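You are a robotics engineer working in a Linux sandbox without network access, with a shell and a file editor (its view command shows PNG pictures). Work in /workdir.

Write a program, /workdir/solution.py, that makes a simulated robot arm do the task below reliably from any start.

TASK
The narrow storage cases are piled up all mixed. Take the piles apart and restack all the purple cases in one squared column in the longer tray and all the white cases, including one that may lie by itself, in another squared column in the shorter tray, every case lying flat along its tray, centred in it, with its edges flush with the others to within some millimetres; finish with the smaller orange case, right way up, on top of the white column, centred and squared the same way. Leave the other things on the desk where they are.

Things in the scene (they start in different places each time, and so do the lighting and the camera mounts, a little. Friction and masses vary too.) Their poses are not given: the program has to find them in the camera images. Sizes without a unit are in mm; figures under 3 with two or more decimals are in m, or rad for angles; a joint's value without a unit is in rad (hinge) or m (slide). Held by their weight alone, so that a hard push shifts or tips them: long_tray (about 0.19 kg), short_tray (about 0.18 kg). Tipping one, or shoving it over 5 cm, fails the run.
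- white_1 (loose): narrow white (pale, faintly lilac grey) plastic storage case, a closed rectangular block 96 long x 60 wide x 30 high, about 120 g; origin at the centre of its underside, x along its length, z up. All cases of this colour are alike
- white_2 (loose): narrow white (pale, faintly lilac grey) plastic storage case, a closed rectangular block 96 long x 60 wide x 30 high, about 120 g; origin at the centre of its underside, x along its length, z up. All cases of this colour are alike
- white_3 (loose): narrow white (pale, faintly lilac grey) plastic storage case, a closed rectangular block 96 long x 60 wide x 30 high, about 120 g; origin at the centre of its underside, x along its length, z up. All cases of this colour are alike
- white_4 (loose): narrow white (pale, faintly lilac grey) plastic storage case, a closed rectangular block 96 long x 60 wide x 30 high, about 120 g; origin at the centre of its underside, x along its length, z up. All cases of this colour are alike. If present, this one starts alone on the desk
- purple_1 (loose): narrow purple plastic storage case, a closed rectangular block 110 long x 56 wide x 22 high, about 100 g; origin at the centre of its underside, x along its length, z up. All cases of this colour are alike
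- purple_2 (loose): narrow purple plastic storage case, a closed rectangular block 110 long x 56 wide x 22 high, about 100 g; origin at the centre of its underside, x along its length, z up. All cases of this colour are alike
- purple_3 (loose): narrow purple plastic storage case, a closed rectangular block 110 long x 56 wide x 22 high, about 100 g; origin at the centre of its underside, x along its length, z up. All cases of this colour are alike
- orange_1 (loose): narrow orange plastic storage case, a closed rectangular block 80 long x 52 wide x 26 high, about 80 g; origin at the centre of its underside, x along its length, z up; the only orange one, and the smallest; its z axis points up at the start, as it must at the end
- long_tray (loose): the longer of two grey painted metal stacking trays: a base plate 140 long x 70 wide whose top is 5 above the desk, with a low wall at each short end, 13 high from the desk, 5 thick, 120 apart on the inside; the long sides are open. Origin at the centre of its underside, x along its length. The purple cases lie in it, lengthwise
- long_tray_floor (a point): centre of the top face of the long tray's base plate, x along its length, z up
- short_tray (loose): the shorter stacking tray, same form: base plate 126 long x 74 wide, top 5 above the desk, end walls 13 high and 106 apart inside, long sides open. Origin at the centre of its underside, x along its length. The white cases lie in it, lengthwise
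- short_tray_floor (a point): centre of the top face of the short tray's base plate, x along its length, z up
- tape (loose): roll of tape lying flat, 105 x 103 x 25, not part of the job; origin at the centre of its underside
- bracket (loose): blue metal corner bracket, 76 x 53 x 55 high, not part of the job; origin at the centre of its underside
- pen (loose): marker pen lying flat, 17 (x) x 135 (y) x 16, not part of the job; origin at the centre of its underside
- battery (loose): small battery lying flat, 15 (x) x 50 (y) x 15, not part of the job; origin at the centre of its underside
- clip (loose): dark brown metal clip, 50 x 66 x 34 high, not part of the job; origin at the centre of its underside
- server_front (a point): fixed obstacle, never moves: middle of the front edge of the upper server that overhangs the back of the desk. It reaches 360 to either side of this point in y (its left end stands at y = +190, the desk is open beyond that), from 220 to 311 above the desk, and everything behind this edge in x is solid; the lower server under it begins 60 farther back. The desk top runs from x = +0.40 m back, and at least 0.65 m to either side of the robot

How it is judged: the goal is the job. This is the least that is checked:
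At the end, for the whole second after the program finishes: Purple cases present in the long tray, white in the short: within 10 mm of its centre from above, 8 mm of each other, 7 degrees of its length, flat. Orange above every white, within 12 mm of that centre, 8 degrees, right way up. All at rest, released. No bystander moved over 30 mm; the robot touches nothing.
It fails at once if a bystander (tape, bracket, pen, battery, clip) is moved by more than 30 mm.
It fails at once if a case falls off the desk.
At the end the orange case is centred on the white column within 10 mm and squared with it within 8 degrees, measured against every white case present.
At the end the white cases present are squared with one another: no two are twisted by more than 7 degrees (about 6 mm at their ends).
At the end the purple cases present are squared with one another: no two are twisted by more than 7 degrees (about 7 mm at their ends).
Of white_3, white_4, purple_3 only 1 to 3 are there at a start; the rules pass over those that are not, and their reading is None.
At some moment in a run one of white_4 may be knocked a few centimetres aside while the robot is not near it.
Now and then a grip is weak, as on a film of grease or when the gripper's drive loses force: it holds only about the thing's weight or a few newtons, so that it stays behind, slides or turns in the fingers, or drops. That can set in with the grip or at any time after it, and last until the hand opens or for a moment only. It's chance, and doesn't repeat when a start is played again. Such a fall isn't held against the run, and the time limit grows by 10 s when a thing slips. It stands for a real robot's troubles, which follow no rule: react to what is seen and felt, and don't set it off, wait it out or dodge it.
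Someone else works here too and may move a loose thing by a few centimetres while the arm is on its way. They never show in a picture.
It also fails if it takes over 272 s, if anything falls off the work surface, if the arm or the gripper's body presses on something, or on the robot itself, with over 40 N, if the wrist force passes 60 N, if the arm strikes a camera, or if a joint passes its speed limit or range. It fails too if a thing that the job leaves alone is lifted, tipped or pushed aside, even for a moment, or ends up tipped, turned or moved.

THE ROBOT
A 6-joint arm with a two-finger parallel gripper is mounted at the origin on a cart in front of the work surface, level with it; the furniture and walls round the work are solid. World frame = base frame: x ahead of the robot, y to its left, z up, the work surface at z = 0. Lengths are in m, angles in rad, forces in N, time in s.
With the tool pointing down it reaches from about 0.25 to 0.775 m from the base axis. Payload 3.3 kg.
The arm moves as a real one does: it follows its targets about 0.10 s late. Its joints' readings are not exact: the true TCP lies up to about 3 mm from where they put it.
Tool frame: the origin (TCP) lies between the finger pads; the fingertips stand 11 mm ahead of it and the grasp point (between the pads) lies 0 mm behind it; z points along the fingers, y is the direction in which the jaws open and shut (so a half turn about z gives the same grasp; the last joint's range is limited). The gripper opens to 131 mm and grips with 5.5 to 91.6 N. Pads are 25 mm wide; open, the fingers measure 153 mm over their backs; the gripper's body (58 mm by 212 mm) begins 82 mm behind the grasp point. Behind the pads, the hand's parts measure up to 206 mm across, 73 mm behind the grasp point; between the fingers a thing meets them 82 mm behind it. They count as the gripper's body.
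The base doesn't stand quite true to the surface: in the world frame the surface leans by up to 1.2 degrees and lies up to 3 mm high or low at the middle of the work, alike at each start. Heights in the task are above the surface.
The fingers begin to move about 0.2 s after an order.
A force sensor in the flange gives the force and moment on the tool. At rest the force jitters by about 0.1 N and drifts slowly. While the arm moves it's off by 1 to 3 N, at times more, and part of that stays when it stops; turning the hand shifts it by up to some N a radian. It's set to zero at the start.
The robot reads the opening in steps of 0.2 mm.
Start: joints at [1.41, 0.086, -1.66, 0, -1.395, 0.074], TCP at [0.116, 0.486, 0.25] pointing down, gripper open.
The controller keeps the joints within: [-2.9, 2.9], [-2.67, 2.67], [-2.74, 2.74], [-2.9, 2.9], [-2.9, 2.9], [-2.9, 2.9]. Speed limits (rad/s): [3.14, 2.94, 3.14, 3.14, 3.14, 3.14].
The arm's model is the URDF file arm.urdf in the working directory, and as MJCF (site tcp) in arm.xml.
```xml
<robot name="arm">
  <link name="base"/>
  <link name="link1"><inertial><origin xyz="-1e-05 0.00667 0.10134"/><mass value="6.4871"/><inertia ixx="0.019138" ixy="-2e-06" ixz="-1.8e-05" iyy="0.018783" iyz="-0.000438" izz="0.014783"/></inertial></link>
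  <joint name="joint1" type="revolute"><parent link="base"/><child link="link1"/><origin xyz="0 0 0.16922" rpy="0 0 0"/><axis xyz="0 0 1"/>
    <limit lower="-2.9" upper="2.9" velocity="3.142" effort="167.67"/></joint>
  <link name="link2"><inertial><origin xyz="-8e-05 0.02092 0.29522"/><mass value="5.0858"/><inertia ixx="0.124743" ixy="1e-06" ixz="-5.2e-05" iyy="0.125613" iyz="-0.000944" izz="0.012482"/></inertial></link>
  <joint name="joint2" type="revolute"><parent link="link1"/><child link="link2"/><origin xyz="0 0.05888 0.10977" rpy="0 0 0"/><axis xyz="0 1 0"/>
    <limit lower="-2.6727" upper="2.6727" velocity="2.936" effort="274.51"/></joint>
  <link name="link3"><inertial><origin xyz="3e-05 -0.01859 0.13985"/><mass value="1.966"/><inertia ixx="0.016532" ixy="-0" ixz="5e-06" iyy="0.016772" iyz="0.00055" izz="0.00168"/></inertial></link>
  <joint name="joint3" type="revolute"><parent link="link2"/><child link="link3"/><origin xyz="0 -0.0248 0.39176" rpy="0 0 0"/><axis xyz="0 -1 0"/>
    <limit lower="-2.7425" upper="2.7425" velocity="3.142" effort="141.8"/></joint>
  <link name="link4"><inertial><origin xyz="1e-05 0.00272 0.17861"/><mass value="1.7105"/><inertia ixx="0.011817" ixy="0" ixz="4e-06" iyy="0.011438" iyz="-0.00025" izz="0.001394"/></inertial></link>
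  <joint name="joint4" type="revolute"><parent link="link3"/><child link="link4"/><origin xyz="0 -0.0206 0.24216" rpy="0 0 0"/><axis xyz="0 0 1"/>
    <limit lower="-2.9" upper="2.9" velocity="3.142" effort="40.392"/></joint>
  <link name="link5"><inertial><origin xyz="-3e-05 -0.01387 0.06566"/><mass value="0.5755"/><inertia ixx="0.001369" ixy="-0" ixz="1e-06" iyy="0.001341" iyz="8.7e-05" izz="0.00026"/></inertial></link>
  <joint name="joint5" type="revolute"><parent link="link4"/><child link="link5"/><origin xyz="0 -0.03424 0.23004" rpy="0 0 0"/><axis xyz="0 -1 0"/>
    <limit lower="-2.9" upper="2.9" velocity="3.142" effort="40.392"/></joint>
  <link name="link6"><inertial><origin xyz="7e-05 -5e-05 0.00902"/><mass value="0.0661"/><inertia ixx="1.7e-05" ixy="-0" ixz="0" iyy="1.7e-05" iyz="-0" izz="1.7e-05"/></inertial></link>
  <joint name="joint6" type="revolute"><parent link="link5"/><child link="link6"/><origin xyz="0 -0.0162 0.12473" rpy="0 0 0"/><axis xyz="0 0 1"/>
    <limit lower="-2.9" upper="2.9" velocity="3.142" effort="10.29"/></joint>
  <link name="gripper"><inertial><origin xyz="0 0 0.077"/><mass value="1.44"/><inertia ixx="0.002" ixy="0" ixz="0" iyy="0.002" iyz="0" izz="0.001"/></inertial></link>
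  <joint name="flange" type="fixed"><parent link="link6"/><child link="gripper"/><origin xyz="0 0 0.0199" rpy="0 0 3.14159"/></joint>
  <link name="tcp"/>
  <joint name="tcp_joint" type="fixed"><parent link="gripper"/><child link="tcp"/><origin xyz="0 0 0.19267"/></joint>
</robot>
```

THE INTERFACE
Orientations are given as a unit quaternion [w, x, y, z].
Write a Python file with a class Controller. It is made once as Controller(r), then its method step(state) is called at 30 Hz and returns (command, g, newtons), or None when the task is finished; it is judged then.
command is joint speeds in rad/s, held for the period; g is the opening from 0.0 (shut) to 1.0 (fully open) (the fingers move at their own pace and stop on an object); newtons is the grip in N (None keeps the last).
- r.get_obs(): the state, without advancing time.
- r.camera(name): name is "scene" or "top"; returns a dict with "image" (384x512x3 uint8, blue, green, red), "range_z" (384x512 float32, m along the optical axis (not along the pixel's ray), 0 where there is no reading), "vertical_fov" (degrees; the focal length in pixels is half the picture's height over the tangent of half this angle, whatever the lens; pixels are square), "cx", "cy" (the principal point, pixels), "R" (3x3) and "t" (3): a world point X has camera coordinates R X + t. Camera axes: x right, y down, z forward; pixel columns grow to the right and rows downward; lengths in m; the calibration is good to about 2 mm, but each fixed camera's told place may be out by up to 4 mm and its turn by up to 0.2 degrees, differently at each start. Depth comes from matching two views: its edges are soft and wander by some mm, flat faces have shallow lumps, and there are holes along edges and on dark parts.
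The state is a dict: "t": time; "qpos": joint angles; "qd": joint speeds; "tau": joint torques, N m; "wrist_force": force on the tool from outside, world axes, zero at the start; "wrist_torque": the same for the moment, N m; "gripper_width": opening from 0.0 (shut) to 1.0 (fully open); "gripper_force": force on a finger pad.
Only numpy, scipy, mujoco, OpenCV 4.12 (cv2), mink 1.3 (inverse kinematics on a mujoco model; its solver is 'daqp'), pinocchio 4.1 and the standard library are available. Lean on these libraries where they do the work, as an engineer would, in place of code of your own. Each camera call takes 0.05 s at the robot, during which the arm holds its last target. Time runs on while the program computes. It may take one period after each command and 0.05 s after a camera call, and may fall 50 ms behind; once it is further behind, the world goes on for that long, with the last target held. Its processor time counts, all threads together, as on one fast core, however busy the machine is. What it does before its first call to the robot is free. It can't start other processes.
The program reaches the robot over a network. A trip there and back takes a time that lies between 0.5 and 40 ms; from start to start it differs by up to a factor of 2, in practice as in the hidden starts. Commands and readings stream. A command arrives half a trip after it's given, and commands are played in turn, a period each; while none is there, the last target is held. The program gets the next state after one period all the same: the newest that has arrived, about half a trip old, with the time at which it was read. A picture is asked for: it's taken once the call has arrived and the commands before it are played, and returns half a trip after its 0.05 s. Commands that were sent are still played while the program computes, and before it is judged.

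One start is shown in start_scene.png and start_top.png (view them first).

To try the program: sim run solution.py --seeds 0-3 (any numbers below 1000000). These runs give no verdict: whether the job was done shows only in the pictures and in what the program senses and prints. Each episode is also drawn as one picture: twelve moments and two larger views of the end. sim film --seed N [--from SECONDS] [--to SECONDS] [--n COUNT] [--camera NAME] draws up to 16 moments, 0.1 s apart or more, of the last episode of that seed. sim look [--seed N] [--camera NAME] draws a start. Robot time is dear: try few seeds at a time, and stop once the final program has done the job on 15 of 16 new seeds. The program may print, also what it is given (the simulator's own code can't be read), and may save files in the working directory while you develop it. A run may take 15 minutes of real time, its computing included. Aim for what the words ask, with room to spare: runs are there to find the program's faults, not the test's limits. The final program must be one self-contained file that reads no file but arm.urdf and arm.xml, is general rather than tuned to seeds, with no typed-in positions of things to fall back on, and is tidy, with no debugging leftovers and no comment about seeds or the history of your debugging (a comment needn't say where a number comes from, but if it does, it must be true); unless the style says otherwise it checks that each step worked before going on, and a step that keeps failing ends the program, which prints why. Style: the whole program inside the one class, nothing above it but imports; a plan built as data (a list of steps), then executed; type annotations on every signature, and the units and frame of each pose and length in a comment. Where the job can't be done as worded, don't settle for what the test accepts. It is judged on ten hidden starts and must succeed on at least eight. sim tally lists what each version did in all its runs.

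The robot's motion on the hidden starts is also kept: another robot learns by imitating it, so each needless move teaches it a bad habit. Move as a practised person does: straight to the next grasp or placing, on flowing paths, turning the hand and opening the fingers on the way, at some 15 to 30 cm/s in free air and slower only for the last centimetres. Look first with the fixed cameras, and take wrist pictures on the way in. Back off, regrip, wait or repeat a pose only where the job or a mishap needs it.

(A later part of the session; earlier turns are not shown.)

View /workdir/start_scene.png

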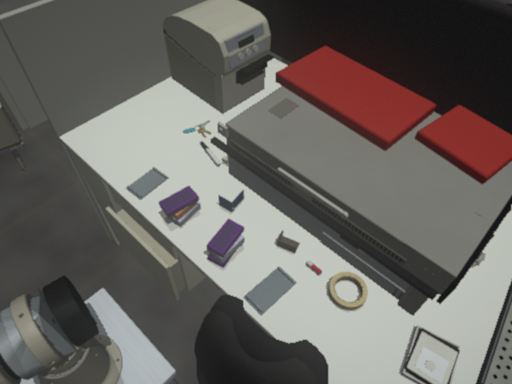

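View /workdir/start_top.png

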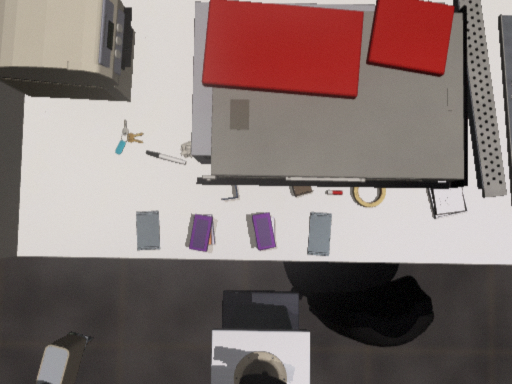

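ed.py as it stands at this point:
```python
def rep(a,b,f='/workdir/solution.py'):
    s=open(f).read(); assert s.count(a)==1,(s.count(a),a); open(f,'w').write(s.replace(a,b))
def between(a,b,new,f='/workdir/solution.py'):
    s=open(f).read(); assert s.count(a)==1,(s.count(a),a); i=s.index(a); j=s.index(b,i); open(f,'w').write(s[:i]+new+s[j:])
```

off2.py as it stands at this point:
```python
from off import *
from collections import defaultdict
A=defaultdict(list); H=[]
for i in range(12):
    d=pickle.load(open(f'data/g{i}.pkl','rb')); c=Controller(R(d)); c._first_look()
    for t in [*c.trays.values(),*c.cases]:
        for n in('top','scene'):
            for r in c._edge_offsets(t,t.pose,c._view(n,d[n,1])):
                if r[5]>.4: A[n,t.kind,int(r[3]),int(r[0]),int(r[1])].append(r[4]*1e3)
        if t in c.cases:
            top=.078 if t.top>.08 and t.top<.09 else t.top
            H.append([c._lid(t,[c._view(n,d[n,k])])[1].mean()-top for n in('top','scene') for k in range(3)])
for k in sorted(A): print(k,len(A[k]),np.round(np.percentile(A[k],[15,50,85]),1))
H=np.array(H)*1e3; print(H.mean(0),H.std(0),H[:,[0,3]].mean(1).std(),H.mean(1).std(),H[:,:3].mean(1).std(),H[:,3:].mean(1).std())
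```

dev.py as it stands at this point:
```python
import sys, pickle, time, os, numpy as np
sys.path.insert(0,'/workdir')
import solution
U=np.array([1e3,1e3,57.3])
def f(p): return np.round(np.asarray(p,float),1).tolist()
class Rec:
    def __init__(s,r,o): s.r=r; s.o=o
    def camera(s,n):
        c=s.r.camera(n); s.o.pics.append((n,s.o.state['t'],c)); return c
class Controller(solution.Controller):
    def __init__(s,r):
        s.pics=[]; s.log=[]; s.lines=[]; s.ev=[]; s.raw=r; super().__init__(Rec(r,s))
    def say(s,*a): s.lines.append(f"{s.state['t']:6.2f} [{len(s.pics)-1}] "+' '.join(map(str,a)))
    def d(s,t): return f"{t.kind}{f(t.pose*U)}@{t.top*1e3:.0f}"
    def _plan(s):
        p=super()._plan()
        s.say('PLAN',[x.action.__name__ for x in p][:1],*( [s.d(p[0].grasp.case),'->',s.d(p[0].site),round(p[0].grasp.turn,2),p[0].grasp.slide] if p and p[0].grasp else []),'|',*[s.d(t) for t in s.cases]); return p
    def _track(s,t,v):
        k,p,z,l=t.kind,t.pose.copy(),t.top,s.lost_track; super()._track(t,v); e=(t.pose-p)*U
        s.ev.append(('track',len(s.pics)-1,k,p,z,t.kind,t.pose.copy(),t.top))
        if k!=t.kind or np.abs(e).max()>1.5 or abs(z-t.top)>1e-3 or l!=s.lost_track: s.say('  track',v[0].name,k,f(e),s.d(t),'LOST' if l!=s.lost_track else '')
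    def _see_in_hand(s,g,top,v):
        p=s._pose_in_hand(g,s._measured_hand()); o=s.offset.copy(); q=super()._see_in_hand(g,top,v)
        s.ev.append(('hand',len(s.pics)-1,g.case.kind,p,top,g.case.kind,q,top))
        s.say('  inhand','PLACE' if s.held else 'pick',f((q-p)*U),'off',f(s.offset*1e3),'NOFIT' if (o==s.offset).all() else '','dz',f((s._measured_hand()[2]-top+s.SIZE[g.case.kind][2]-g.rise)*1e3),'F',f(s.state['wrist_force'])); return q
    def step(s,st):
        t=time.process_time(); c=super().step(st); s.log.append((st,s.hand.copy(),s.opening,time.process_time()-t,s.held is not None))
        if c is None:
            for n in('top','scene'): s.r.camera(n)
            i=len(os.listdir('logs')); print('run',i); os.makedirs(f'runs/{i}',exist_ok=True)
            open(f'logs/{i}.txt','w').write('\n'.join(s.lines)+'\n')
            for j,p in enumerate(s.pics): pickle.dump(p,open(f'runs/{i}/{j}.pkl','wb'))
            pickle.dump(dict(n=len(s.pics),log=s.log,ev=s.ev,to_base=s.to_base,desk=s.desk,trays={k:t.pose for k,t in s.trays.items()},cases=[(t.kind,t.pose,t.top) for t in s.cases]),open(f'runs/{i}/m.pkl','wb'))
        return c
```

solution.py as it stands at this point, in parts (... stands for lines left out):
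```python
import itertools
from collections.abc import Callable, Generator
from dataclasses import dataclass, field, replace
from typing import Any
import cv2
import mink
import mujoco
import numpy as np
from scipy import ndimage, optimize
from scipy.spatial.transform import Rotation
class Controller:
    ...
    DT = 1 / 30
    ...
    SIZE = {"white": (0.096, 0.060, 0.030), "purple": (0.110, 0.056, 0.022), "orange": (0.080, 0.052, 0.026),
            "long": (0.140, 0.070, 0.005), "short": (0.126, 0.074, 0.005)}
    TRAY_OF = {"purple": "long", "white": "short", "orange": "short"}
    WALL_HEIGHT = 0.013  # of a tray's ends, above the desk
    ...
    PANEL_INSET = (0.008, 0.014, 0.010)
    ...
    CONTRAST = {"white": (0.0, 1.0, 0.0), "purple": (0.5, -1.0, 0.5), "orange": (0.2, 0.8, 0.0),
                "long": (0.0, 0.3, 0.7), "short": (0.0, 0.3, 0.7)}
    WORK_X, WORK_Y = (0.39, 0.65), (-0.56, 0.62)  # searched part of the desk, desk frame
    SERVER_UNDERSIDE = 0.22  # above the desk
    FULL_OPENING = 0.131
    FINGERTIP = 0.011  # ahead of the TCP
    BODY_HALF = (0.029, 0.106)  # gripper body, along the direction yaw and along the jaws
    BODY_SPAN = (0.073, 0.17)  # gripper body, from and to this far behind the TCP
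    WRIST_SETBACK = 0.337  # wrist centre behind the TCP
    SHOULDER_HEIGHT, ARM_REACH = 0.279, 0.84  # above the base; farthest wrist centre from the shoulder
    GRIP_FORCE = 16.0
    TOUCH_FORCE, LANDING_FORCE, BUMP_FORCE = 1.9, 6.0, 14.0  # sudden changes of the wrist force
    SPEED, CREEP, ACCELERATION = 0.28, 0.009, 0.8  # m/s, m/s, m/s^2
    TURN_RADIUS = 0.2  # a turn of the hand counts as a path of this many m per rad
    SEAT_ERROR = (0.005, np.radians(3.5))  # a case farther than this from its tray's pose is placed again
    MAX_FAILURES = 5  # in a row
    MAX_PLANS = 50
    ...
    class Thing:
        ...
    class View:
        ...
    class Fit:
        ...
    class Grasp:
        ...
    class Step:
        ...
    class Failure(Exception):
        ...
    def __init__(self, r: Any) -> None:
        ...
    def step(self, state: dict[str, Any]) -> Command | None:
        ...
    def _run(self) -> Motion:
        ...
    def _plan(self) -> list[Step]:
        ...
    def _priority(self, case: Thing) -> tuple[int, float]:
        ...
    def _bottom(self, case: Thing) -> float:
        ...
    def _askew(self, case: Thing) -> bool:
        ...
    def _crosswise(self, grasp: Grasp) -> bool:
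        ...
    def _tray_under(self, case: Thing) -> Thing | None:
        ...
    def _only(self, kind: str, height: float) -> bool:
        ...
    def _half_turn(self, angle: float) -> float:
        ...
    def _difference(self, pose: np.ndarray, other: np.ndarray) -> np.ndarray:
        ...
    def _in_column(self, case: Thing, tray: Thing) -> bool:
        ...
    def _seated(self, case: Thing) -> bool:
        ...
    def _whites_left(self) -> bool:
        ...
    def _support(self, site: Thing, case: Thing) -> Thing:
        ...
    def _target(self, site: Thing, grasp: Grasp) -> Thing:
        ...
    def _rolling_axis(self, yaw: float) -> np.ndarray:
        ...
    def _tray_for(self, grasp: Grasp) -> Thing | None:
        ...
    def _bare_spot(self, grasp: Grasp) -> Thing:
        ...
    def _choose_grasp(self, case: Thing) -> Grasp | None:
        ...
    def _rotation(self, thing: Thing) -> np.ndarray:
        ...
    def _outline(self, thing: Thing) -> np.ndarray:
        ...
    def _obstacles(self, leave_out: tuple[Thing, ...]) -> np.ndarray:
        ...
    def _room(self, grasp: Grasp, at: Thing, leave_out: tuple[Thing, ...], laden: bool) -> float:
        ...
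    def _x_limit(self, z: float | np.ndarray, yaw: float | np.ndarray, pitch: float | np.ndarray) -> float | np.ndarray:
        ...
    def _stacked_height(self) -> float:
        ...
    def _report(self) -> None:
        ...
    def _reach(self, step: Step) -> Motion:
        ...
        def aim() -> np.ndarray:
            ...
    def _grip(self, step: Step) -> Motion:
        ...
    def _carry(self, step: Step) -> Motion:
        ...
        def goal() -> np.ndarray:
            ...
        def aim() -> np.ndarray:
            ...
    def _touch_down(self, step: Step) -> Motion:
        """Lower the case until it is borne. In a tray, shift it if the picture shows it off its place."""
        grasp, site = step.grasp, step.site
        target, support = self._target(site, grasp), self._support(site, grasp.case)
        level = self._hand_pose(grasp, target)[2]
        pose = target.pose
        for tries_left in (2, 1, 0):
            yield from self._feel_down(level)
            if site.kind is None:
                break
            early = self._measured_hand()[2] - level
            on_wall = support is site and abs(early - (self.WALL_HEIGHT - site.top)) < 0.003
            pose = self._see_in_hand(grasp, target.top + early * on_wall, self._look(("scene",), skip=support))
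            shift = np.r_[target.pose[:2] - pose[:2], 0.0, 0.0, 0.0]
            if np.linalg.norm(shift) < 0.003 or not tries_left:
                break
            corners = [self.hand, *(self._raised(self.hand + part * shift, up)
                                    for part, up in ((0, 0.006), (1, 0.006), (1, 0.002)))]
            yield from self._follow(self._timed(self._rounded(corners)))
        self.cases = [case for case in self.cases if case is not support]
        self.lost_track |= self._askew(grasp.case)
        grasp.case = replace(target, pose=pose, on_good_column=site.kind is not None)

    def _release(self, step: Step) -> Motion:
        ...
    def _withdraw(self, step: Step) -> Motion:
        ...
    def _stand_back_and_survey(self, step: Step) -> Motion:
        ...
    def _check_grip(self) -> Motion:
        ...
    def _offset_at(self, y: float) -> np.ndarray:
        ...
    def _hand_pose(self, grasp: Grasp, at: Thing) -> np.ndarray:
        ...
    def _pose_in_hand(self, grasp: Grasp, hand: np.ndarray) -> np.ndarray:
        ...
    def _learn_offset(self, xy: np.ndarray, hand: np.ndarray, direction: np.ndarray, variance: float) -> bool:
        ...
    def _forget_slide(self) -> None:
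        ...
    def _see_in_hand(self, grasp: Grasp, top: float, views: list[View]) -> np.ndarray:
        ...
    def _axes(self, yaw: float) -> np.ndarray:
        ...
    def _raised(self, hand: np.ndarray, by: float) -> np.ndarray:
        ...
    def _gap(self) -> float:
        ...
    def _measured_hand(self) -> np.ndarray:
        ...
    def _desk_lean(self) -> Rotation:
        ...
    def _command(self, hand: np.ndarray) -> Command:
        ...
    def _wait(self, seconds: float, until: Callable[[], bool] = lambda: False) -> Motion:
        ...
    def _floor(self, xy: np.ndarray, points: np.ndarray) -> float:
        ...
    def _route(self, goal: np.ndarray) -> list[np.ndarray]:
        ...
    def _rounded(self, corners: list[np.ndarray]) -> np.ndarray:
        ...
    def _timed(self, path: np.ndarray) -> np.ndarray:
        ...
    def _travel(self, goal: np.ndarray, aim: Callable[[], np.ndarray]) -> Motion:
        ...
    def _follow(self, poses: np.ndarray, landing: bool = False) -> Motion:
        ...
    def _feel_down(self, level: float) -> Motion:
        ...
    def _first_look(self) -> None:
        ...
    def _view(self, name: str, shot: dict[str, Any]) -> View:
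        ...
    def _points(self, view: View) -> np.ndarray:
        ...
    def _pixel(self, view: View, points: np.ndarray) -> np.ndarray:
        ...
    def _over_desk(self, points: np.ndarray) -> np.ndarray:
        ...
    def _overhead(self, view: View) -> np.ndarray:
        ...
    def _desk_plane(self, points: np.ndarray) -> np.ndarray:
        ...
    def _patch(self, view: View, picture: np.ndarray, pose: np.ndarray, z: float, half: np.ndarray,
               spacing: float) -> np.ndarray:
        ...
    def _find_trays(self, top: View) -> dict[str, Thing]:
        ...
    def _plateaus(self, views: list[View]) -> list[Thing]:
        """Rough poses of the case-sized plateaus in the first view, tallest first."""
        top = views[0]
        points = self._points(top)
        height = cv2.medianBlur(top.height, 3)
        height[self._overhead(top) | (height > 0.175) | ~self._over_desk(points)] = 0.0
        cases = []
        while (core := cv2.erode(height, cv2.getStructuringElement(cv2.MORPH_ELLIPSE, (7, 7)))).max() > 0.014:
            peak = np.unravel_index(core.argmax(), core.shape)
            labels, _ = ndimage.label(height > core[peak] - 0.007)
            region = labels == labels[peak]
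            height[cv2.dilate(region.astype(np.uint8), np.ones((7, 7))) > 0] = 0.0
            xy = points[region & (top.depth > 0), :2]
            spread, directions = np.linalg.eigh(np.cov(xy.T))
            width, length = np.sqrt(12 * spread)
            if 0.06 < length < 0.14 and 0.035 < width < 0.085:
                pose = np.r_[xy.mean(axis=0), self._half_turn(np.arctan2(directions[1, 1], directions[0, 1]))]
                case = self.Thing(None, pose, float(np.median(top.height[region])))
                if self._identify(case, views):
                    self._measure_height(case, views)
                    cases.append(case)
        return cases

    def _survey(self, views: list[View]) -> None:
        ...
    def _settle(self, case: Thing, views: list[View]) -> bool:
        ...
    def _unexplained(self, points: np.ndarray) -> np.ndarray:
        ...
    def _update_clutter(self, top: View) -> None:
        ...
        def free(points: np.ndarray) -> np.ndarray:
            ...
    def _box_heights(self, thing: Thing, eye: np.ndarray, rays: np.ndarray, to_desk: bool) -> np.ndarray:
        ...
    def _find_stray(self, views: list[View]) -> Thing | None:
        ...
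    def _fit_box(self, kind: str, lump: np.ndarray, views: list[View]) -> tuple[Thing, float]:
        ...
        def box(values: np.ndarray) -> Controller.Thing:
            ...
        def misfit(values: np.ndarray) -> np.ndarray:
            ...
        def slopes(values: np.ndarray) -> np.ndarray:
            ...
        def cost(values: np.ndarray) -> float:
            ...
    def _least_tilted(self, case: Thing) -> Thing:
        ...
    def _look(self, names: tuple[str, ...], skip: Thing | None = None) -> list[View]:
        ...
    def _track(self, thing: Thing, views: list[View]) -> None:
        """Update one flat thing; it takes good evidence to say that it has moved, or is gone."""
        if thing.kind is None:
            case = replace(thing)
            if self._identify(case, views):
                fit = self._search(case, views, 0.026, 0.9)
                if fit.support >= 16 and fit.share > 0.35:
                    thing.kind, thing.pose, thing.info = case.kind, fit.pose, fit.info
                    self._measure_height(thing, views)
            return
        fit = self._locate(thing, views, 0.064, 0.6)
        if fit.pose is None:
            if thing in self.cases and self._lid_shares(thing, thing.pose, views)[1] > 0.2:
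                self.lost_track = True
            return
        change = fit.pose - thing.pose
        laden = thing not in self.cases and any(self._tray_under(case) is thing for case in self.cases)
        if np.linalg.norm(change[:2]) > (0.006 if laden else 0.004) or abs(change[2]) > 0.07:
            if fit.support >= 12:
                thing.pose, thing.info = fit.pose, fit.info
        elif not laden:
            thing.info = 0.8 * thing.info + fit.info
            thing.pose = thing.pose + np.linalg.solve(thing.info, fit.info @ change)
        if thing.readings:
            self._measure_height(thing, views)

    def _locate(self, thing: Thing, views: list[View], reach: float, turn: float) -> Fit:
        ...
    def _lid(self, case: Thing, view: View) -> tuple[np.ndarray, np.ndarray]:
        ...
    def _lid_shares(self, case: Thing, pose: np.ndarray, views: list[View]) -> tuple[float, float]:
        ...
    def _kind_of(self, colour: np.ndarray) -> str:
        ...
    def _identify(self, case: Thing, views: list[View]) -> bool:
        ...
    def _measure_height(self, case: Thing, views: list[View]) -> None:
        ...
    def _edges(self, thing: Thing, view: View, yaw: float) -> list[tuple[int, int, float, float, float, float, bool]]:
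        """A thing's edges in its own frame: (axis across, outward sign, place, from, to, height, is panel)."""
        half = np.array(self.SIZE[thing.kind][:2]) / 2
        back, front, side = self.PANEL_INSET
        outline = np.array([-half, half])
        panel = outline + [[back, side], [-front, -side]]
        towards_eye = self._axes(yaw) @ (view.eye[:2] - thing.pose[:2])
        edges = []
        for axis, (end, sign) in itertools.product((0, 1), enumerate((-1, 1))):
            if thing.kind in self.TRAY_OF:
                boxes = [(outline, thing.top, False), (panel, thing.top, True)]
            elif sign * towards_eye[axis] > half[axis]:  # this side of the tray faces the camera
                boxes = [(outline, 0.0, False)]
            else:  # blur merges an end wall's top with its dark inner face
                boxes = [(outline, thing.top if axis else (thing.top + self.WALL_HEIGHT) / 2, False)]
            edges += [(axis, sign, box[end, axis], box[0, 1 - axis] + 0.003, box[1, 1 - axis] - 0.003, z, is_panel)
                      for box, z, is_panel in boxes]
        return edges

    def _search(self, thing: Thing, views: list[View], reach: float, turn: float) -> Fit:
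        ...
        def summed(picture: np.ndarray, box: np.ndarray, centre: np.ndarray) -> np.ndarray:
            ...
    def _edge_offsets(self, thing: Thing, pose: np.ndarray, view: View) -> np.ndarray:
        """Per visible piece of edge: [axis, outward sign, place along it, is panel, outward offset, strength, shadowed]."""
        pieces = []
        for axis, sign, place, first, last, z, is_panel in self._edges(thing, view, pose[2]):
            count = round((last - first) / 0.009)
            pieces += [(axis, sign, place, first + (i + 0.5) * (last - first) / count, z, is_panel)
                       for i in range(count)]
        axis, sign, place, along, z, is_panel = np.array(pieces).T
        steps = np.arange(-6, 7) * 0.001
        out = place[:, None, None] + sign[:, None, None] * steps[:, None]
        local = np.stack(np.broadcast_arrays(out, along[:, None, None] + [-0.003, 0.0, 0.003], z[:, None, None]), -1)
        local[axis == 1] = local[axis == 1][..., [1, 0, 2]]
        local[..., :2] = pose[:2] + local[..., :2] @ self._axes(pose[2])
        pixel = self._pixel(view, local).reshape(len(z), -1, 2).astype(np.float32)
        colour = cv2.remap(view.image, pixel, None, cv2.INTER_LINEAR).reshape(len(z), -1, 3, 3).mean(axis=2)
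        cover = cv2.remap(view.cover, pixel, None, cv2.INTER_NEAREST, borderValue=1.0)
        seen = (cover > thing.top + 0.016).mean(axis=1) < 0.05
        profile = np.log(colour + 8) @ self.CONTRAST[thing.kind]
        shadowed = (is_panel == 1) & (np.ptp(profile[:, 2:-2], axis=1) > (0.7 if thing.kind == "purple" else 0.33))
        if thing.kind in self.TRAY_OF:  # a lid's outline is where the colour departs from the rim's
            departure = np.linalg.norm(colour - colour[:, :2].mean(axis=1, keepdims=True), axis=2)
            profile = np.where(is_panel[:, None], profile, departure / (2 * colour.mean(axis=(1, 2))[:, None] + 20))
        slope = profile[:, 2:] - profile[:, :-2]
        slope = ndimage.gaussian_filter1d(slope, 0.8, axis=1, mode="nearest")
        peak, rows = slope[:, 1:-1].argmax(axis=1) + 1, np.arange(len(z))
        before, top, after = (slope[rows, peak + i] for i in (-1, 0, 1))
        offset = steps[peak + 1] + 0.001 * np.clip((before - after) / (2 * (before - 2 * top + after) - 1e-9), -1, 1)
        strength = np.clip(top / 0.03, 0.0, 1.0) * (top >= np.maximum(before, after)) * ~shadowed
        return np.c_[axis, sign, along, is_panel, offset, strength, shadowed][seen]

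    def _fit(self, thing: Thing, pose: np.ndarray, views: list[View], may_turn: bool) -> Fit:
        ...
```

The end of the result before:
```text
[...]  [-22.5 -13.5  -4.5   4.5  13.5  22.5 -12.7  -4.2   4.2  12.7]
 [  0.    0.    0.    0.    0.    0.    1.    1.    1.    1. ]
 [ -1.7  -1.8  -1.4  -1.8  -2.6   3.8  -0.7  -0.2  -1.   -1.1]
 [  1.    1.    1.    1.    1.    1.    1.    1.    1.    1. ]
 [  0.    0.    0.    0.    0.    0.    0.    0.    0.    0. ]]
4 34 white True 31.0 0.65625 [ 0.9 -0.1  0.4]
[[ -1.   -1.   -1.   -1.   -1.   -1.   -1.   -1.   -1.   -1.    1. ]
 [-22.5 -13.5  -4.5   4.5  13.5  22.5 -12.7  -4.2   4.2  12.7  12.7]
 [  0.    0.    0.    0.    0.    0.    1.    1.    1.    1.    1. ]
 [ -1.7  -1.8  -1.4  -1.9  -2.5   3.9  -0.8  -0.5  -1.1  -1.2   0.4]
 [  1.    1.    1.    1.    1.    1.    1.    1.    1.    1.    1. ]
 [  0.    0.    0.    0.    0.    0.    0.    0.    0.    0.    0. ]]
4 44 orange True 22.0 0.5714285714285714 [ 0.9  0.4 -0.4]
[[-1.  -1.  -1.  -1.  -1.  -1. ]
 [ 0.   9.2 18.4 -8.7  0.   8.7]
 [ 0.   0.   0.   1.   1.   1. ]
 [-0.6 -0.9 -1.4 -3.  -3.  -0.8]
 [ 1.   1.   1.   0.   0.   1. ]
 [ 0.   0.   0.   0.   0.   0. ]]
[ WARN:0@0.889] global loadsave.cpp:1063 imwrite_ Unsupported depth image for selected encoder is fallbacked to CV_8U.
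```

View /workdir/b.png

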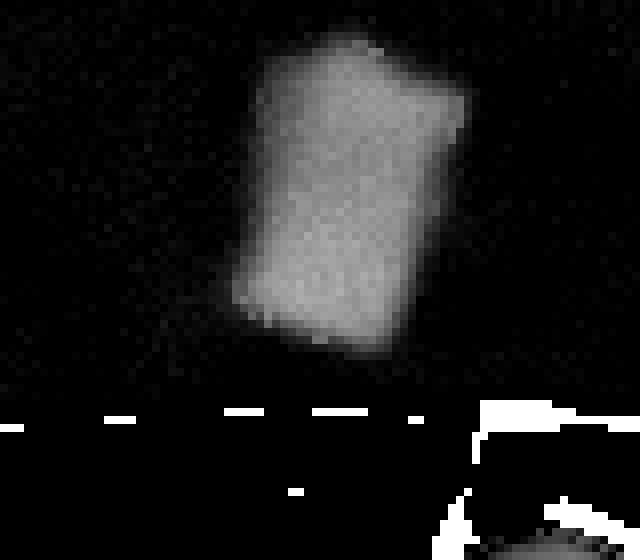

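```bash
cd /workdir; python - <<'E'
from ed import *
rep("height > core[peak] - 0.007","height > core[peak] - 0.011")
rep("        slope = profile[:, 2:] - profile[:, :-2]\n","""        else:  # cubing the brightness keeps a wall's dark inner face from passing for the outline
            profile = np.exp(3 * (profile - profile.max(axis=1, keepdims=True))) / 2
        slope = profile[:, 2:] - profile[:, :-2]
""")
rep("""            else:  # blur merges an end wall's top with its dark inner face
                boxes = [(outline, thing.top if axis else (thing.top + self.WALL_HEIGHT) / 2, False)]""","""            else:
                boxes = [(outline, thing.top if axis else self.WALL_HEIGHT, False)]""")
E
sed -i 's/^        if t in c.cases:/        if 0:/; $d' off2.py; python off2.py | grep -E "long|short|white', 1"; python bench.py 0 1 2 3 4
```

View /workdir/a.png

```text
('scene', 'long', 0, 0, -1) 74 [-0.8 -0.3  0.1]
('scene', 'long', 0, 0, 1) 79 [-3.1 -1.4 -0.1]
('scene', 'long', 0, 1, -1) 175 [0.4 0.7 1.2]
('scene', 'long', 0, 1, 1) 173 [0.3 0.8 1.3]
('scene', 'short', 0, 0, -1) 70 [-0.9 -0.4 -0.1]
('scene', 'short', 0, 0, 1) 96 [-3.  -1.4 -0.2]
('scene', 'short', 0, 1, -1) 148 [0.4 0.8 1.2]
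('scene', 'short', 0, 1, 1) 148 [0.3 0.9 1.5]
('scene', 'white', 1, 0, -1) 80 [-0.7 -0.3  0.3]
('scene', 'white', 1, 0, 1) 80 [-0.2  0.2  0.7]
('scene', 'white', 1, 1, -1) 160 [-0.6 -0.1  0.5]
('scene', 'white', 1, 1, 1) 155 [-0.1  0.3  1.1]
('top', 'long', 0, 0, -1) 71 [-0.3  0.4  1.1]
('top', 'long', 0, 0, 1) 82 [0.1 1.1 2.2]
('top', 'long', 0, 1, -1) 180 [0.2 1.1 2.1]
('top', 'long', 0, 1, 1) 180 [0.4 1.3 2.4]
('top', 'short', 0, 0, -1) 96 [-0.2  0.4  1.3]
('top', 'short', 0, 0, 1) 96 [0.2 1.1 1.9]
('top', 'short', 0, 1, -1) 156 [0.3 1.1 2. ]
('top', 'short', 0, 1, 1) 156 [0.5 1.1 2. ]
('top', 'white', 1, 0, -1) 66 [-0.2  0.2  0.9]
('top', 'white', 1, 0, 1) 66 [-1.4 -0.7  0.1]
('top', 'white', 1, 1, -1) 133 [-0.3  0.5  1.1]
('top', 'white', 1, 1, 1) 134 [-0.7 -0.   1. ]
('moved', 'case<.6') {'ok': 26, 'unseen': 16, 'lost': 5, 'WRONG': 3}
('moved', 'case>.6') {'ok': 564, 'WRONG': 7, 'unseen': 8, 'lost': 20}
('moved', 'tray<.6') {'ok': 4}
('moved', 'tray>.6') {'ok': 51, 'WRONG': 3, 'unseen': 1}
('new', 'case<.6') {'unseen': 25, 'ok': 25}
('new', 'case>.6') {'ok': 568, 'unseen': 28, 'WRONG': 3}
('same', 'case<.6') {'ok': 137, 'WRONG': 2}
('same', 'case>.6') {'ok': 598, 'WRONG': 1}
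('same', 'tray<.6') {'ok': 269, 'WRONG': 1}
('same', 'tray>.6') {'ok': 55}
white 15 of 15 mean [0.6 0.4 0.7 0.6] std [1.8 0.8] big [(0, 6, array([5. , 3.2, 0.7, 0.5])), (0, 59, array([ 4.8, -0.4,  0.7,  0.5]))]
purple 13 of 13 mean [-0.2  0.1  0.8  0.6] std [0.6 1. ] big [(2, 6, array([-2.2,  0.5,  0.7,  0.5])), (4, 7, array([-0.1,  2.9,  0.8,  1.2]))]
orange 5 of 5 mean [0.6 0.1 0.8 0.6] std [0.4 0.4] big []
```

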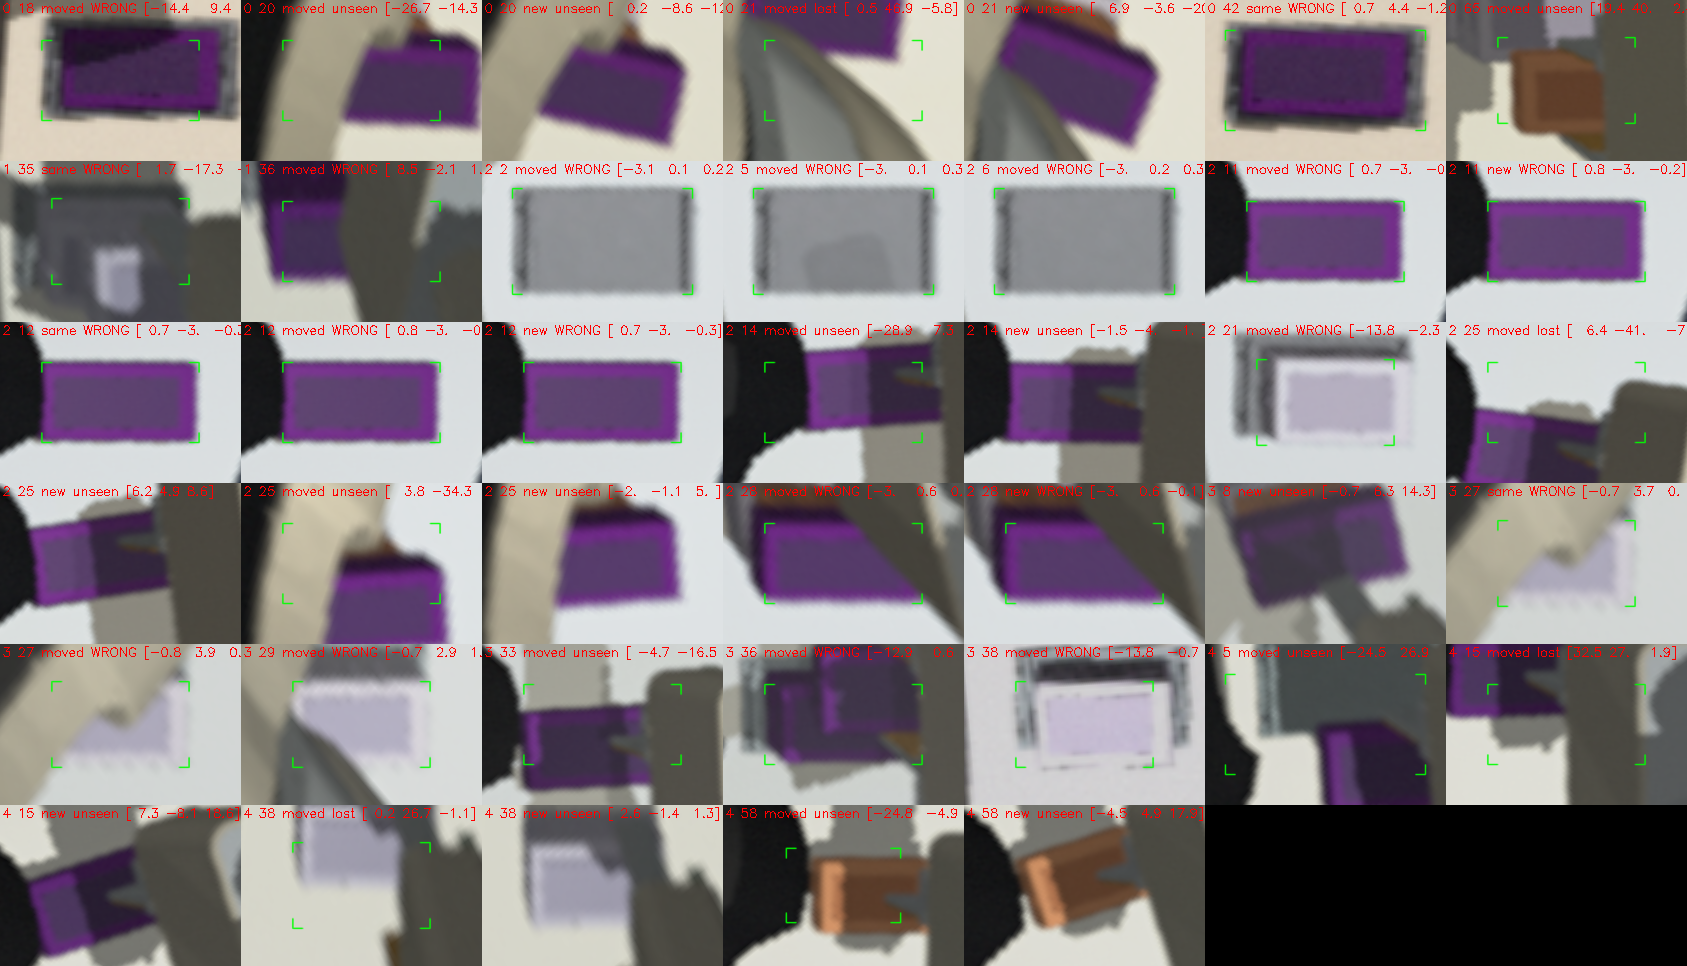

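```bash
cd /workdir; python - <<'E'
from ed import *
rep('''            if fit.support >= 12:
                thing.pose, thing.info = fit.pose, fit.info
        elif not laden:''','''            sure = fit.support >= 14 and fit.share > 0.5
            if thing in self.cases and fit.support < 30:  # little of it shows, so the depth must agree
                sure &= self._lid_shares(thing, thing.pose, views)[1] > self._lid_shares(thing, fit.pose, views)[1] + 0.04
            if sure:
                thing.pose, thing.info = fit.pose, fit.info
        elif not laden and fit.support >= 20:''')
rep("        return np.c_[axis, sign, along, is_panel, offset, strength, shadowed]","""        if thing.kind not in self.TRAY_OF and view.name == "scene":  # from the side, a lit wall can look like the desk
            strength[axis == 0] *= 0.5
        return np.c_[axis, sign, along, is_panel, offset, strength, shadowed]""")
rep("grasp.case = replace(target, pose=pose, on_good_column=site.kind is not None)","""grasp.case = replace(target, pose=pose, info=np.diag(np.array([0.001, 0.001, 0.02]) ** -2.0),
                             on_good_column=site.kind is not None)""")
rep("s.d(p[0].site),round(p[0].grasp.turn,2),p[0].grasp.slide]","s.d(p[0].site),'g',f([p[0].grasp.turn,p[0].grasp.pitch,p[0].grasp.slide*1e3,p[0].grasp.opening*1e3])]",'/workdir/dev.py')
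rep('''@{t.top*1e3:.0f}"''','''@{t.top*1e3:.0f}"+(f" tilt{f(t.tilt*57.3)}" if t.tilt.any() else '')+' UPSIDE'*bool(t.upside_down)''','/workdir/dev.py')
E
python bench.py 0 1 2 3 4 | head -10; cat > lg.sh <<'E'
for i in "$@"; do echo "== $i"; grep -vE "inhand pick|track [a-z]+ None" logs/$i.txt | sed 's/ |.*//' | cut -c1-170; done
E
sim run dev.py --seeds 6-9; sh lg.sh 5 6 7 8
```

```text
('moved', 'case<.6') {'ok': 20, 'unseen': 24, 'lost': 5, 'WRONG': 1}
('moved', 'case>.6') {'ok': 552, 'unseen': 22, 'WRONG': 5, 'lost': 20}
('moved', 'tray<.6') {'ok': 4}
('moved', 'tray>.6') {'ok': 51, 'WRONG': 3, 'unseen': 1}
('new', 'case<.6') {'unseen': 25, 'ok': 25}
('new', 'case>.6') {'ok': 568, 'unseen': 28, 'WRONG': 3}
('same', 'case<.6') {'ok': 139}
('same', 'case>.6') {'ok': 598, 'WRONG': 1}
('same', 'tray<.6') {'ok': 269, 'WRONG': 1}
('same', 'tray>.6') {'ok': 55}
seed 6: ran (69.53 s, 0.19 s of it while the program computed)
  peaks (forces smoothed over 0.04 s; joint_speed as a share of its limit): {'wrist_N': 24.68, 'joint_speed': 0.38}; upsets: ['white_4 knocked at 8.3 s']
  printed:
    11.2 s: the place for the white case has changed
    18.6 s: the place for the white case has changed
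    Column with purple on top: 71 mm high, 0.9 mm and 0.1 degrees off its tray
    Column with orange on top: 151 mm high, 1.4 mm and 0.1 degrees off its tray
    run 6
seed 7: ran (48.53 s, 0.22 s of it while the program computed)
  peaks (forces smoothed over 0.04 s; joint_speed as a share of its limit): {'wrist_N': 32.28, 'joint_speed': 0.23}
  printed:
    39.2 s: the orange case fell out of the hand
    Column with purple on top: 71 mm high, 0.4 mm and 0.2 degrees off its tray
    Column with orange on top: 91 mm high, 0.8 mm and 0.3 degrees off its tray
    run 5
seed 8: ran (65.48 s, 0.2 s of it while the program computed)
  peaks (forces smoothed over 0.04 s; joint_speed as a share of its limit): {'wrist_N': 20.71, 'joint_speed': 0.25}; upsets: ['short_tray was moved 16 mm at 5.5 s', 'white_4 knocked at 26.5 s']
  printed:
    Column with purple on top: 71 mm high, 2.7 mm and 0.0 degrees off its tray
    Column with orange on top: 151 mm high, 2.0 mm and 0.2 degrees off its tray
    run 7
seed 9: ran (77.48 s, 4.0 s of it while the program computed)
  peaks (forces smoothed over 0.04 s; joint_speed as a share of its limit): {'wrist_N': 55.94, 'joint_speed': 0.36}; upsets: ['short_tray was moved 22 mm at 6.0 s', 'white_4 knocked at 44.5 s']
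  printed:
    45.4 s: the place for the orange case has changed
    56.3 s: the hand bumped into something
    65.6 s: the hand bumped into something
    66.1 s: the hand bumped into something
    75.6 s: the hand bumped into something
    76.0 s: the hand bumped into something
    Stopped after 5 failures in a row: the hand bumped into something
    run 8
seed 6 drawn, picture: /workdir/pics/film_23_6.png
seed 7 drawn, picture: /workdir/pics/film_23_7.png
seed 8 drawn, picture: /workdir/pics/film_23_8.png
seed 9 drawn, picture: /workdir/pics/film_23_9.png
4 run
== 5
  0.00 [1] PLAN ['_reach'] purple[477.0, 380.1, -0.1]@78 -> long[475.2, -185.6, 2.4]@5 g [0.0, 0.0, 0.0, 88.0]
  6.63 [6]   inhand PLACE [1.2, 2.4, 0.0] off [2.1, 1.0, -0.9, 5.7, -0.7]  dz 0.8 F [-2.7, 0.1, 21.9]
  7.70 [7]   inhand PLACE [0.1, 0.2, 0.0] off [2.1, 1.3, -1.0, 6.0, -0.9]  dz 0.7 F [-3.7, -0.2, 32.7]
  8.03 [8] PLAN ['_reach'] purple[459.1, -374.1, -24.6]@74 -> long[475.1, -185.7, 2.4]@5 g [0.0, 0.0, 0.0, 88.0]
 12.47 [13]   inhand PLACE [-0.2, -0.1, 0.0] off [2.2, 1.4, -1.0, 5.8, 0.8]  dz -0.4 F [-3.3, -1.6, 17.6]
 12.82 [14] PLAN ['_reach'] white[465.6, -373.5, -16.7]@52 -> short[470.8, 190.8, -4.4]@5 g [-0.0, 0.0, 0.0, 92.0]
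 18.68 [19]   inhand PLACE [-0.5, -0.1, 0.0] off [2.4, 1.9, -0.9, 5.9, 0.9]  dz -1.0 F [-4.9, -3.9, 20.7]
 19.02 [20] PLAN ['_reach'] purple[465.0, -378.0, -4.9]@22 -> long[475.1, -185.7, 2.4]@5 g [-0.0, 0.0, 0.0, 88.0]
 24.78 [25]   inhand PLACE [-0.1, 0.0, 0.0] off [2.4, 2.0, -0.9, 6.0, 0.5]  dz -0.3 F [-3.3, -1.1, 18.1]
 25.12 [26] PLAN ['_reach'] orange[478.2, 377.1, -5.4]@56 -> None[473.0, 530.0, -4.3]@0 g [0.0, 0.0, 0.0, 84.0]
 30.90 [31] PLAN ['_reach'] white[476.7, 375.5, 5.3]@30 -> short[470.9, 190.8, -4.3]@5 g [0.0, 0.0, 0.0, 92.0]
 35.09 [36]   inhand PLACE [-0.0, -0.1, 0.0] off [2.4, 2.0, -0.9, 6.1, 0.4]  dz 0.2 F [-4.1, -4.5, 18.2]
 35.42 [37] PLAN ['_reach'] orange[473.4, 530.5, -4.5]@26 -> short[470.9, 190.8, -4.3]@5 g [-0.0, 0.0, 0.0, 84.0]
 39.19 [41] PLAN ['_stand_back_and_survey']
 40.86 [43] PLAN ['_reach'] orange[470.2, 526.7, -4.7]@26 -> short[470.9, 190.8, -4.3]@5 g [0.0, 0.0, 0.0, 84.0]
 45.64 [48]   inhand PLACE [-0.1, 0.1, 0.0] off [2.4, 1.8, -1.0, 5.4, 0.5]  dz 0.5 F [-2.8, -4.5, 16.4]
 45.98 [49] PLAN []
 46.91 [51] PLAN []
== 6
  0.00 [1] PLAN ['_reach'] purple[460.4, 192.8, -22.8]@74 -> long[461.6, 4.8, 9.3]@5 g [-0.0, 0.0, 0.0, 88.0]
  6.00 [6]   inhand PLACE [0.3, 0.4, 0.0] off [-0.5, 0.9, -3.9, -3.4, -0.5]  dz -0.3 F [-0.6, -1.0, 24.2]
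  6.35 [7] PLAN ['_reach'] white[482.6, -190.1, 4.1]@108 -> short[475.2, 378.6, 0.8]@5 g [0.0, 0.0, 0.0, 92.0]
  8.46 [9]   track top white [0.0, 0.0, 0.0] white[479.9, -377.0, -4.1]@30 LOST
  8.80 [10]   track scene white [0.9, 42.5, 0.2] white[480.7, -334.6, -4.0]@30 
 11.18 [11] PLAN ['_stand_back_and_survey']
 12.83 [13] PLAN ['_carry'] white[482.6, -190.2, 4.1]@108 -> short[475.3, 378.6, 0.7]@5 g [0.0, 0.0, 0.7, 92.0]
 14.97 [15]   inhand PLACE [-0.9, 0.5, 0.0] off [-0.5, 2.3, -4.2, -3.1, 0.9]  dz 0.7 F [0.1, -5.6, 15.7]
 15.34 [16] PLAN ['_reach'] white[462.8, 194.8, -13.3]@52 -> short[475.3, 378.5, 0.6]@5 g [0.0, 0.0, 0.0, 92.0]
 18.62 [20] PLAN ['_carry'] white[462.9, 194.8, -13.5]@52 -> None[468.4, 540.0, 0.6]@0 g [0.0, 0.0, 0.4, 92.0]
 20.97 [22] PLAN ['_reach'] purple[460.0, 190.9, -5.5]@22 -> long[461.6, 4.7, 9.2]@5 g [0.0, 0.0, 0.0, 88.0]
 26.00 [27]   inhand PLACE [0.0, -0.0, 0.0] off [-0.5, 2.3, -4.1, -3.0, 0.5]  dz -0.2 F [-0.9, -3.6, 22.7]
 26.35 [28] PLAN ['_reach'] purple[485.6, -187.2, 12.8]@78 -> long[461.6, 4.7, 9.2]@5 g [-0.0, 0.0, 0.0, 88.0]
 30.59 [33]   inhand PLACE [-0.1, -0.0, 0.0] off [-0.5, 2.5, -4.1, -3.1, 0.8]  dz -0.5 F [2.4, -4.6, 2.0]
 30.96 [34] PLAN ['_reach'] white[467.6, 539.5, 0.6]@30 -> short[475.3, 378.5, 0.6]@5 g [0.0, 0.0, 15.0, 92.0]
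 36.39 [39]   inhand PLACE [0.3, -0.0, 0.0] off [-0.5, 2.7, -4.1, -3.4, 14.6]  dz 1.1 F [-0.1, -5.7, 20.2]
 36.76 [40] PLAN ['_reach'] orange[486.7, -190.0, 3.0]@56 -> None[468.4, 540.0, 0.6]@0 g [0.0, 0.0, 0.0, 84.0]
 44.92 [45] PLAN ['_reach'] white[482.2, -185.2, -7.3]@30 -> short[475.3, 378.5, 0.6]@5 g [0.0, 0.0, 0.0, 92.0]
 52.92 [50]   inhand PLACE [0.0, -0.0, 0.0] off [-0.7, 2.7, -4.2, -2.9, 0.9]  dz 0.7 F [1.1, -6.8, 14.1]
 53.27 [51] PLAN ['_reach'] white[480.7, -334.5, -4.0]@30 -> short[475.3, 378.5, 0.6]@5 g [-0.0, 0.0, 0.0, 92.0]
 61.38 [56]   inhand PLACE [0.0, 0.0, 0.0] off [-0.9, 2.7, -4.3, -2.6, 0.8]  dz 0.9 F [1.1, -7.0, 11.2]
 61.75 [57] PLAN ['_reach'] orange[468.7, 540.3, 1.8]@26 -> short[475.3, 378.5, 0.6]@5 g [-0.0, 0.0, 0.0, 84.0]
 66.62 [62]   inhand PLACE [0.1, 0.1, 0.0] off [-0.8, 2.8, -4.3, -2.7, 0.5]  dz -0.2 F [0.5, -5.2, 11.3]
 66.98 [63] PLAN []
 67.92 [65] PLAN []
== 7
  0.00 [1] PLAN ['_reach'] purple[460.7, 390.8, 18.1]@74 -> long[463.9, -379.0, -1.7]@5 g [0.0, 0.0, 0.0, 88.0]
  6.49 [5]   track scene short [8.2, 12.9, -0.1] short[471.6, -180.7, 3.4]@5 
  7.89 [6]   inhand PLACE [0.0, 0.0, 0.0] off [-1.7, -0.3, -0.8, 0.6, 0.7] NOFIT dz -0.1 F [-3.5, 10.8, 15.3]
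  8.23 [7] PLAN ['_reach'] white[456.8, -7.3, -1.4]@108 -> short[472.5, -180.6, 3.4]@5 g [0.0, 0.0, 0.0, 92.0]
  9.93 [8]   track scene purple [1.6, 1.2, 0.1] purple[466.3, -378.0, -1.5]@27 
 13.33 [12]   inhand PLACE [0.2, 0.1, 0.0] off [-1.8, -0.1, -1.5, 2.0, 0.6]  dz -0.1 F [-3.7, 10.4, 20.0]
 13.67 [13] PLAN ['_reach'] purple[459.2, -3.3, 8.4]@78 -> long[463.9, -378.9, -1.6]@5 g [-0.0, 0.0, 0.0, 88.0]
 18.63 [18]   inhand PLACE [0.0, 0.0, 0.0] off [-1.8, -0.0, -1.4, 1.9, 0.5] NOFIT dz -0.1 F [-2.8, 10.9, 15.3]
 18.98 [19] PLAN ['_reach'] white[466.7, 386.3, 5.7]@52 -> short[472.4, -180.6, 3.4]@5 g [-0.0, 0.0, 0.0, 92.0]
 26.74 [24]   track scene white [0.0, 0.0, 0.0] white[481.8, 189.5, -6.7]@30 LOST
 26.74 [24]   inhand PLACE [0.5, 0.1, 0.0] off [-1.8, 0.7, -1.4, 2.0, -0.0]  dz -0.1 F [-4.8, 10.3, 20.5]
 27.07 [25] PLAN ['_stand_back_and_survey']
 29.41 [27] PLAN ['_reach'] purple[468.1, 386.7, -4.0]@22 -> long[463.9, -378.9, -1.6]@5 g [0.0, 0.0, 0.0, 88.0]
 36.55 [32]   inhand PLACE [0.0, 0.0, 0.0] off [-1.5, 0.8, -1.3, 2.6, -0.1] NOFIT dz 0.0 F [-2.9, 10.9, 12.4]
 36.88 [33] PLAN ['_reach'] orange[460.8, -4.6, 5.8]@56 -> None[468.2, 460.0, 3.4]@0 g [0.0, 0.0, 0.0, 84.0]
 43.05 [38] PLAN ['_reach'] white[463.4, 0.5, 8.4]@30 -> short[472.4, -180.6, 3.4]@5 g [0.0, 0.0, 0.0, 92.0]
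 48.42 [43]   inhand PLACE [-0.1, 0.0, 0.0] off [-1.5, 0.8, -1.4, 2.6, 0.8]  dz 0.0 F [-4.3, 10.2, 17.3]
 48.76 [44] PLAN ['_reach'] white[502.0, 226.0, -6.5]@30 -> short[472.4, -180.6, 3.4]@5 g [-0.0, 0.0, 0.0, 92.0]
 54.69 [49]   inhand PLACE [-0.1, 0.0, 0.0] off [-1.8, 0.6, -1.4, 2.5, 0.7]  dz -0.0 F [-4.7, 10.2, 14.9]
 55.02 [50] PLAN ['_reach'] orange[468.9, 460.7, 3.9]@26 -> short[472.4, -180.6, 3.4]@5 g [0.0, 0.0, 0.0, 84.0]
 62.63 [55]   inhand PLACE [0.3, 0.0, 0.0] off [-1.8, 0.9, -1.5, 2.2, 0.3]  dz 0.0 F [-3.0, 11.1, 14.1]
 62.97 [56] PLAN []
 63.90 [58] PLAN []
== 8
  0.00 [1] PLAN ['_reach'] purple[483.3, 388.8, 7.8]@78 -> long[452.9, -182.7, 6.6]@5 g [-0.0, 0.0, 0.0, 88.0]
  6.71 [6]   track scene short [-19.5, -11.3, 0.7] short[440.1, -385.6, 6.2]@5 
  6.71 [6]   inhand PLACE [1.0, 2.5, 0.0] off [3.4, 0.4, -4.4, 2.3, 0.0]  dz 0.1 F [-4.2, 1.1, 19.8]
  7.07 [7] PLAN ['_reach'] white[469.2, 194.3, 23.8]@52 -> short[441.0, -385.0, 5.0]@5 g [-0.0, 0.0, 0.0, 92.0]
 13.37 [12]   inhand PLACE [0.0, 0.0, 0.0] off [3.7, 0.5, -4.5, 2.1, 0.2] NOFIT dz 0.3 F [-5.5, -0.2, 15.3]
 13.69 [13] PLAN ['_reach'] purple[471.6, 198.7, 11.9]@22 -> long[452.7, -182.7, 6.6]@5 g [0.0, 0.0, 0.0, 88.0]
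 16.96 [15]   track top white [-1.5, 0.0, 0.0] white[440.7, -385.4, 4.9]@35 
 20.05 [18]   inhand PLACE [0.3, 0.2, 0.0] off [3.6, 0.8, -4.6, 2.5, 0.5]  dz 0.1 F [-6.1, 0.4, 20.3]
 20.38 [19] PLAN ['_reach'] orange[481.5, 387.5, 18.5]@56 -> None[465.0, 165.0, 5.2]@0 g [0.0, 0.0, 0.0, 84.0]
 26.38 [24] PLAN ['_reach'] white[476.2, 381.6, 7.1]@30 -> short[441.0, -384.9, 5.2]@5 g [-0.0, 0.0, 0.0, 92.0]
 32.92 [29]   inhand PLACE [0.0, 0.0, 0.0] off [3.6, 1.0, -4.7, 1.7, 0.6] NOFIT dz 0.4 F [-3.6, 1.0, 14.7]
 33.25 [30] PLAN ['_reach'] white[455.0, 3.1, -12.5]@30 -> short[441.0, -384.9, 5.2]@5 g [0.0, 0.0, 0.0, 92.0]
 35.88 [32]   track top white [-1.8, 0.1, 0.1] white[440.4, -385.7, 4.9]@65 
 39.08 [35]   inhand PLACE [0.0, 0.0, 0.0] off [3.4, 1.0, -4.8, 1.8, 0.8] NOFIT dz 0.2 F [-4.8, 0.3, 14.1]
 39.42 [36] PLAN ['_reach'] orange[465.7, 164.8, 5.0]@26 -> short[441.0, -384.9, 5.2]@5 g [-0.0, 0.0, 0.0, 84.0]
 42.62 [38]   track top white [-1.7, 0.1, 0.0] white[440.6, -386.1, 5.1]@95 
 45.35 [40]   track scene white [0.0, 0.0, 0.0] white[441.2, -386.2, 5.1]@95 LOST
 45.35 [40] PLAN ['_stand_back_and_survey']
 48.22 [42] PLAN ['_carry'] orange[465.7, 164.7, 5.0]@26 -> None[465.0, 150.0, 5.2]@0 g [-0.0, 0.0, 0.6, 84.0]
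 52.01 [44] PLAN ['_reach'] white[585.6, -581.7, 17.2]@24 tilt[-0.7, -1.6] -> None[465.0, 20.0, 5.2]@0 g [0.0, -0.3, 0.0, 92.0]
 56.31 [45] PLAN ['_stand_back_and_survey']
 60.38 [47] PLAN ['_reach'] white[584.1, -581.3, 12.4]@23 tilt[-1.1, -0.8] -> None[465.0, -20.0, 5.2]@0 g [0.0, -0.3, 0.0, 92.0]
 65.64 [48] PLAN ['_stand_back_and_survey']
 66.11 [48] PLAN ['_stand_back_and_survey']
 70.17 [50] PLAN ['_reach'] white[585.0, -579.7, 10.8]@23 tilt[-0.1, -0.8] -> None[465.0, -20.0, 5.2]@0 g [0.0, -0.3, 0.0, 92.0]
 75.58 [51] PLAN ['_stand_back_and_survey']
```

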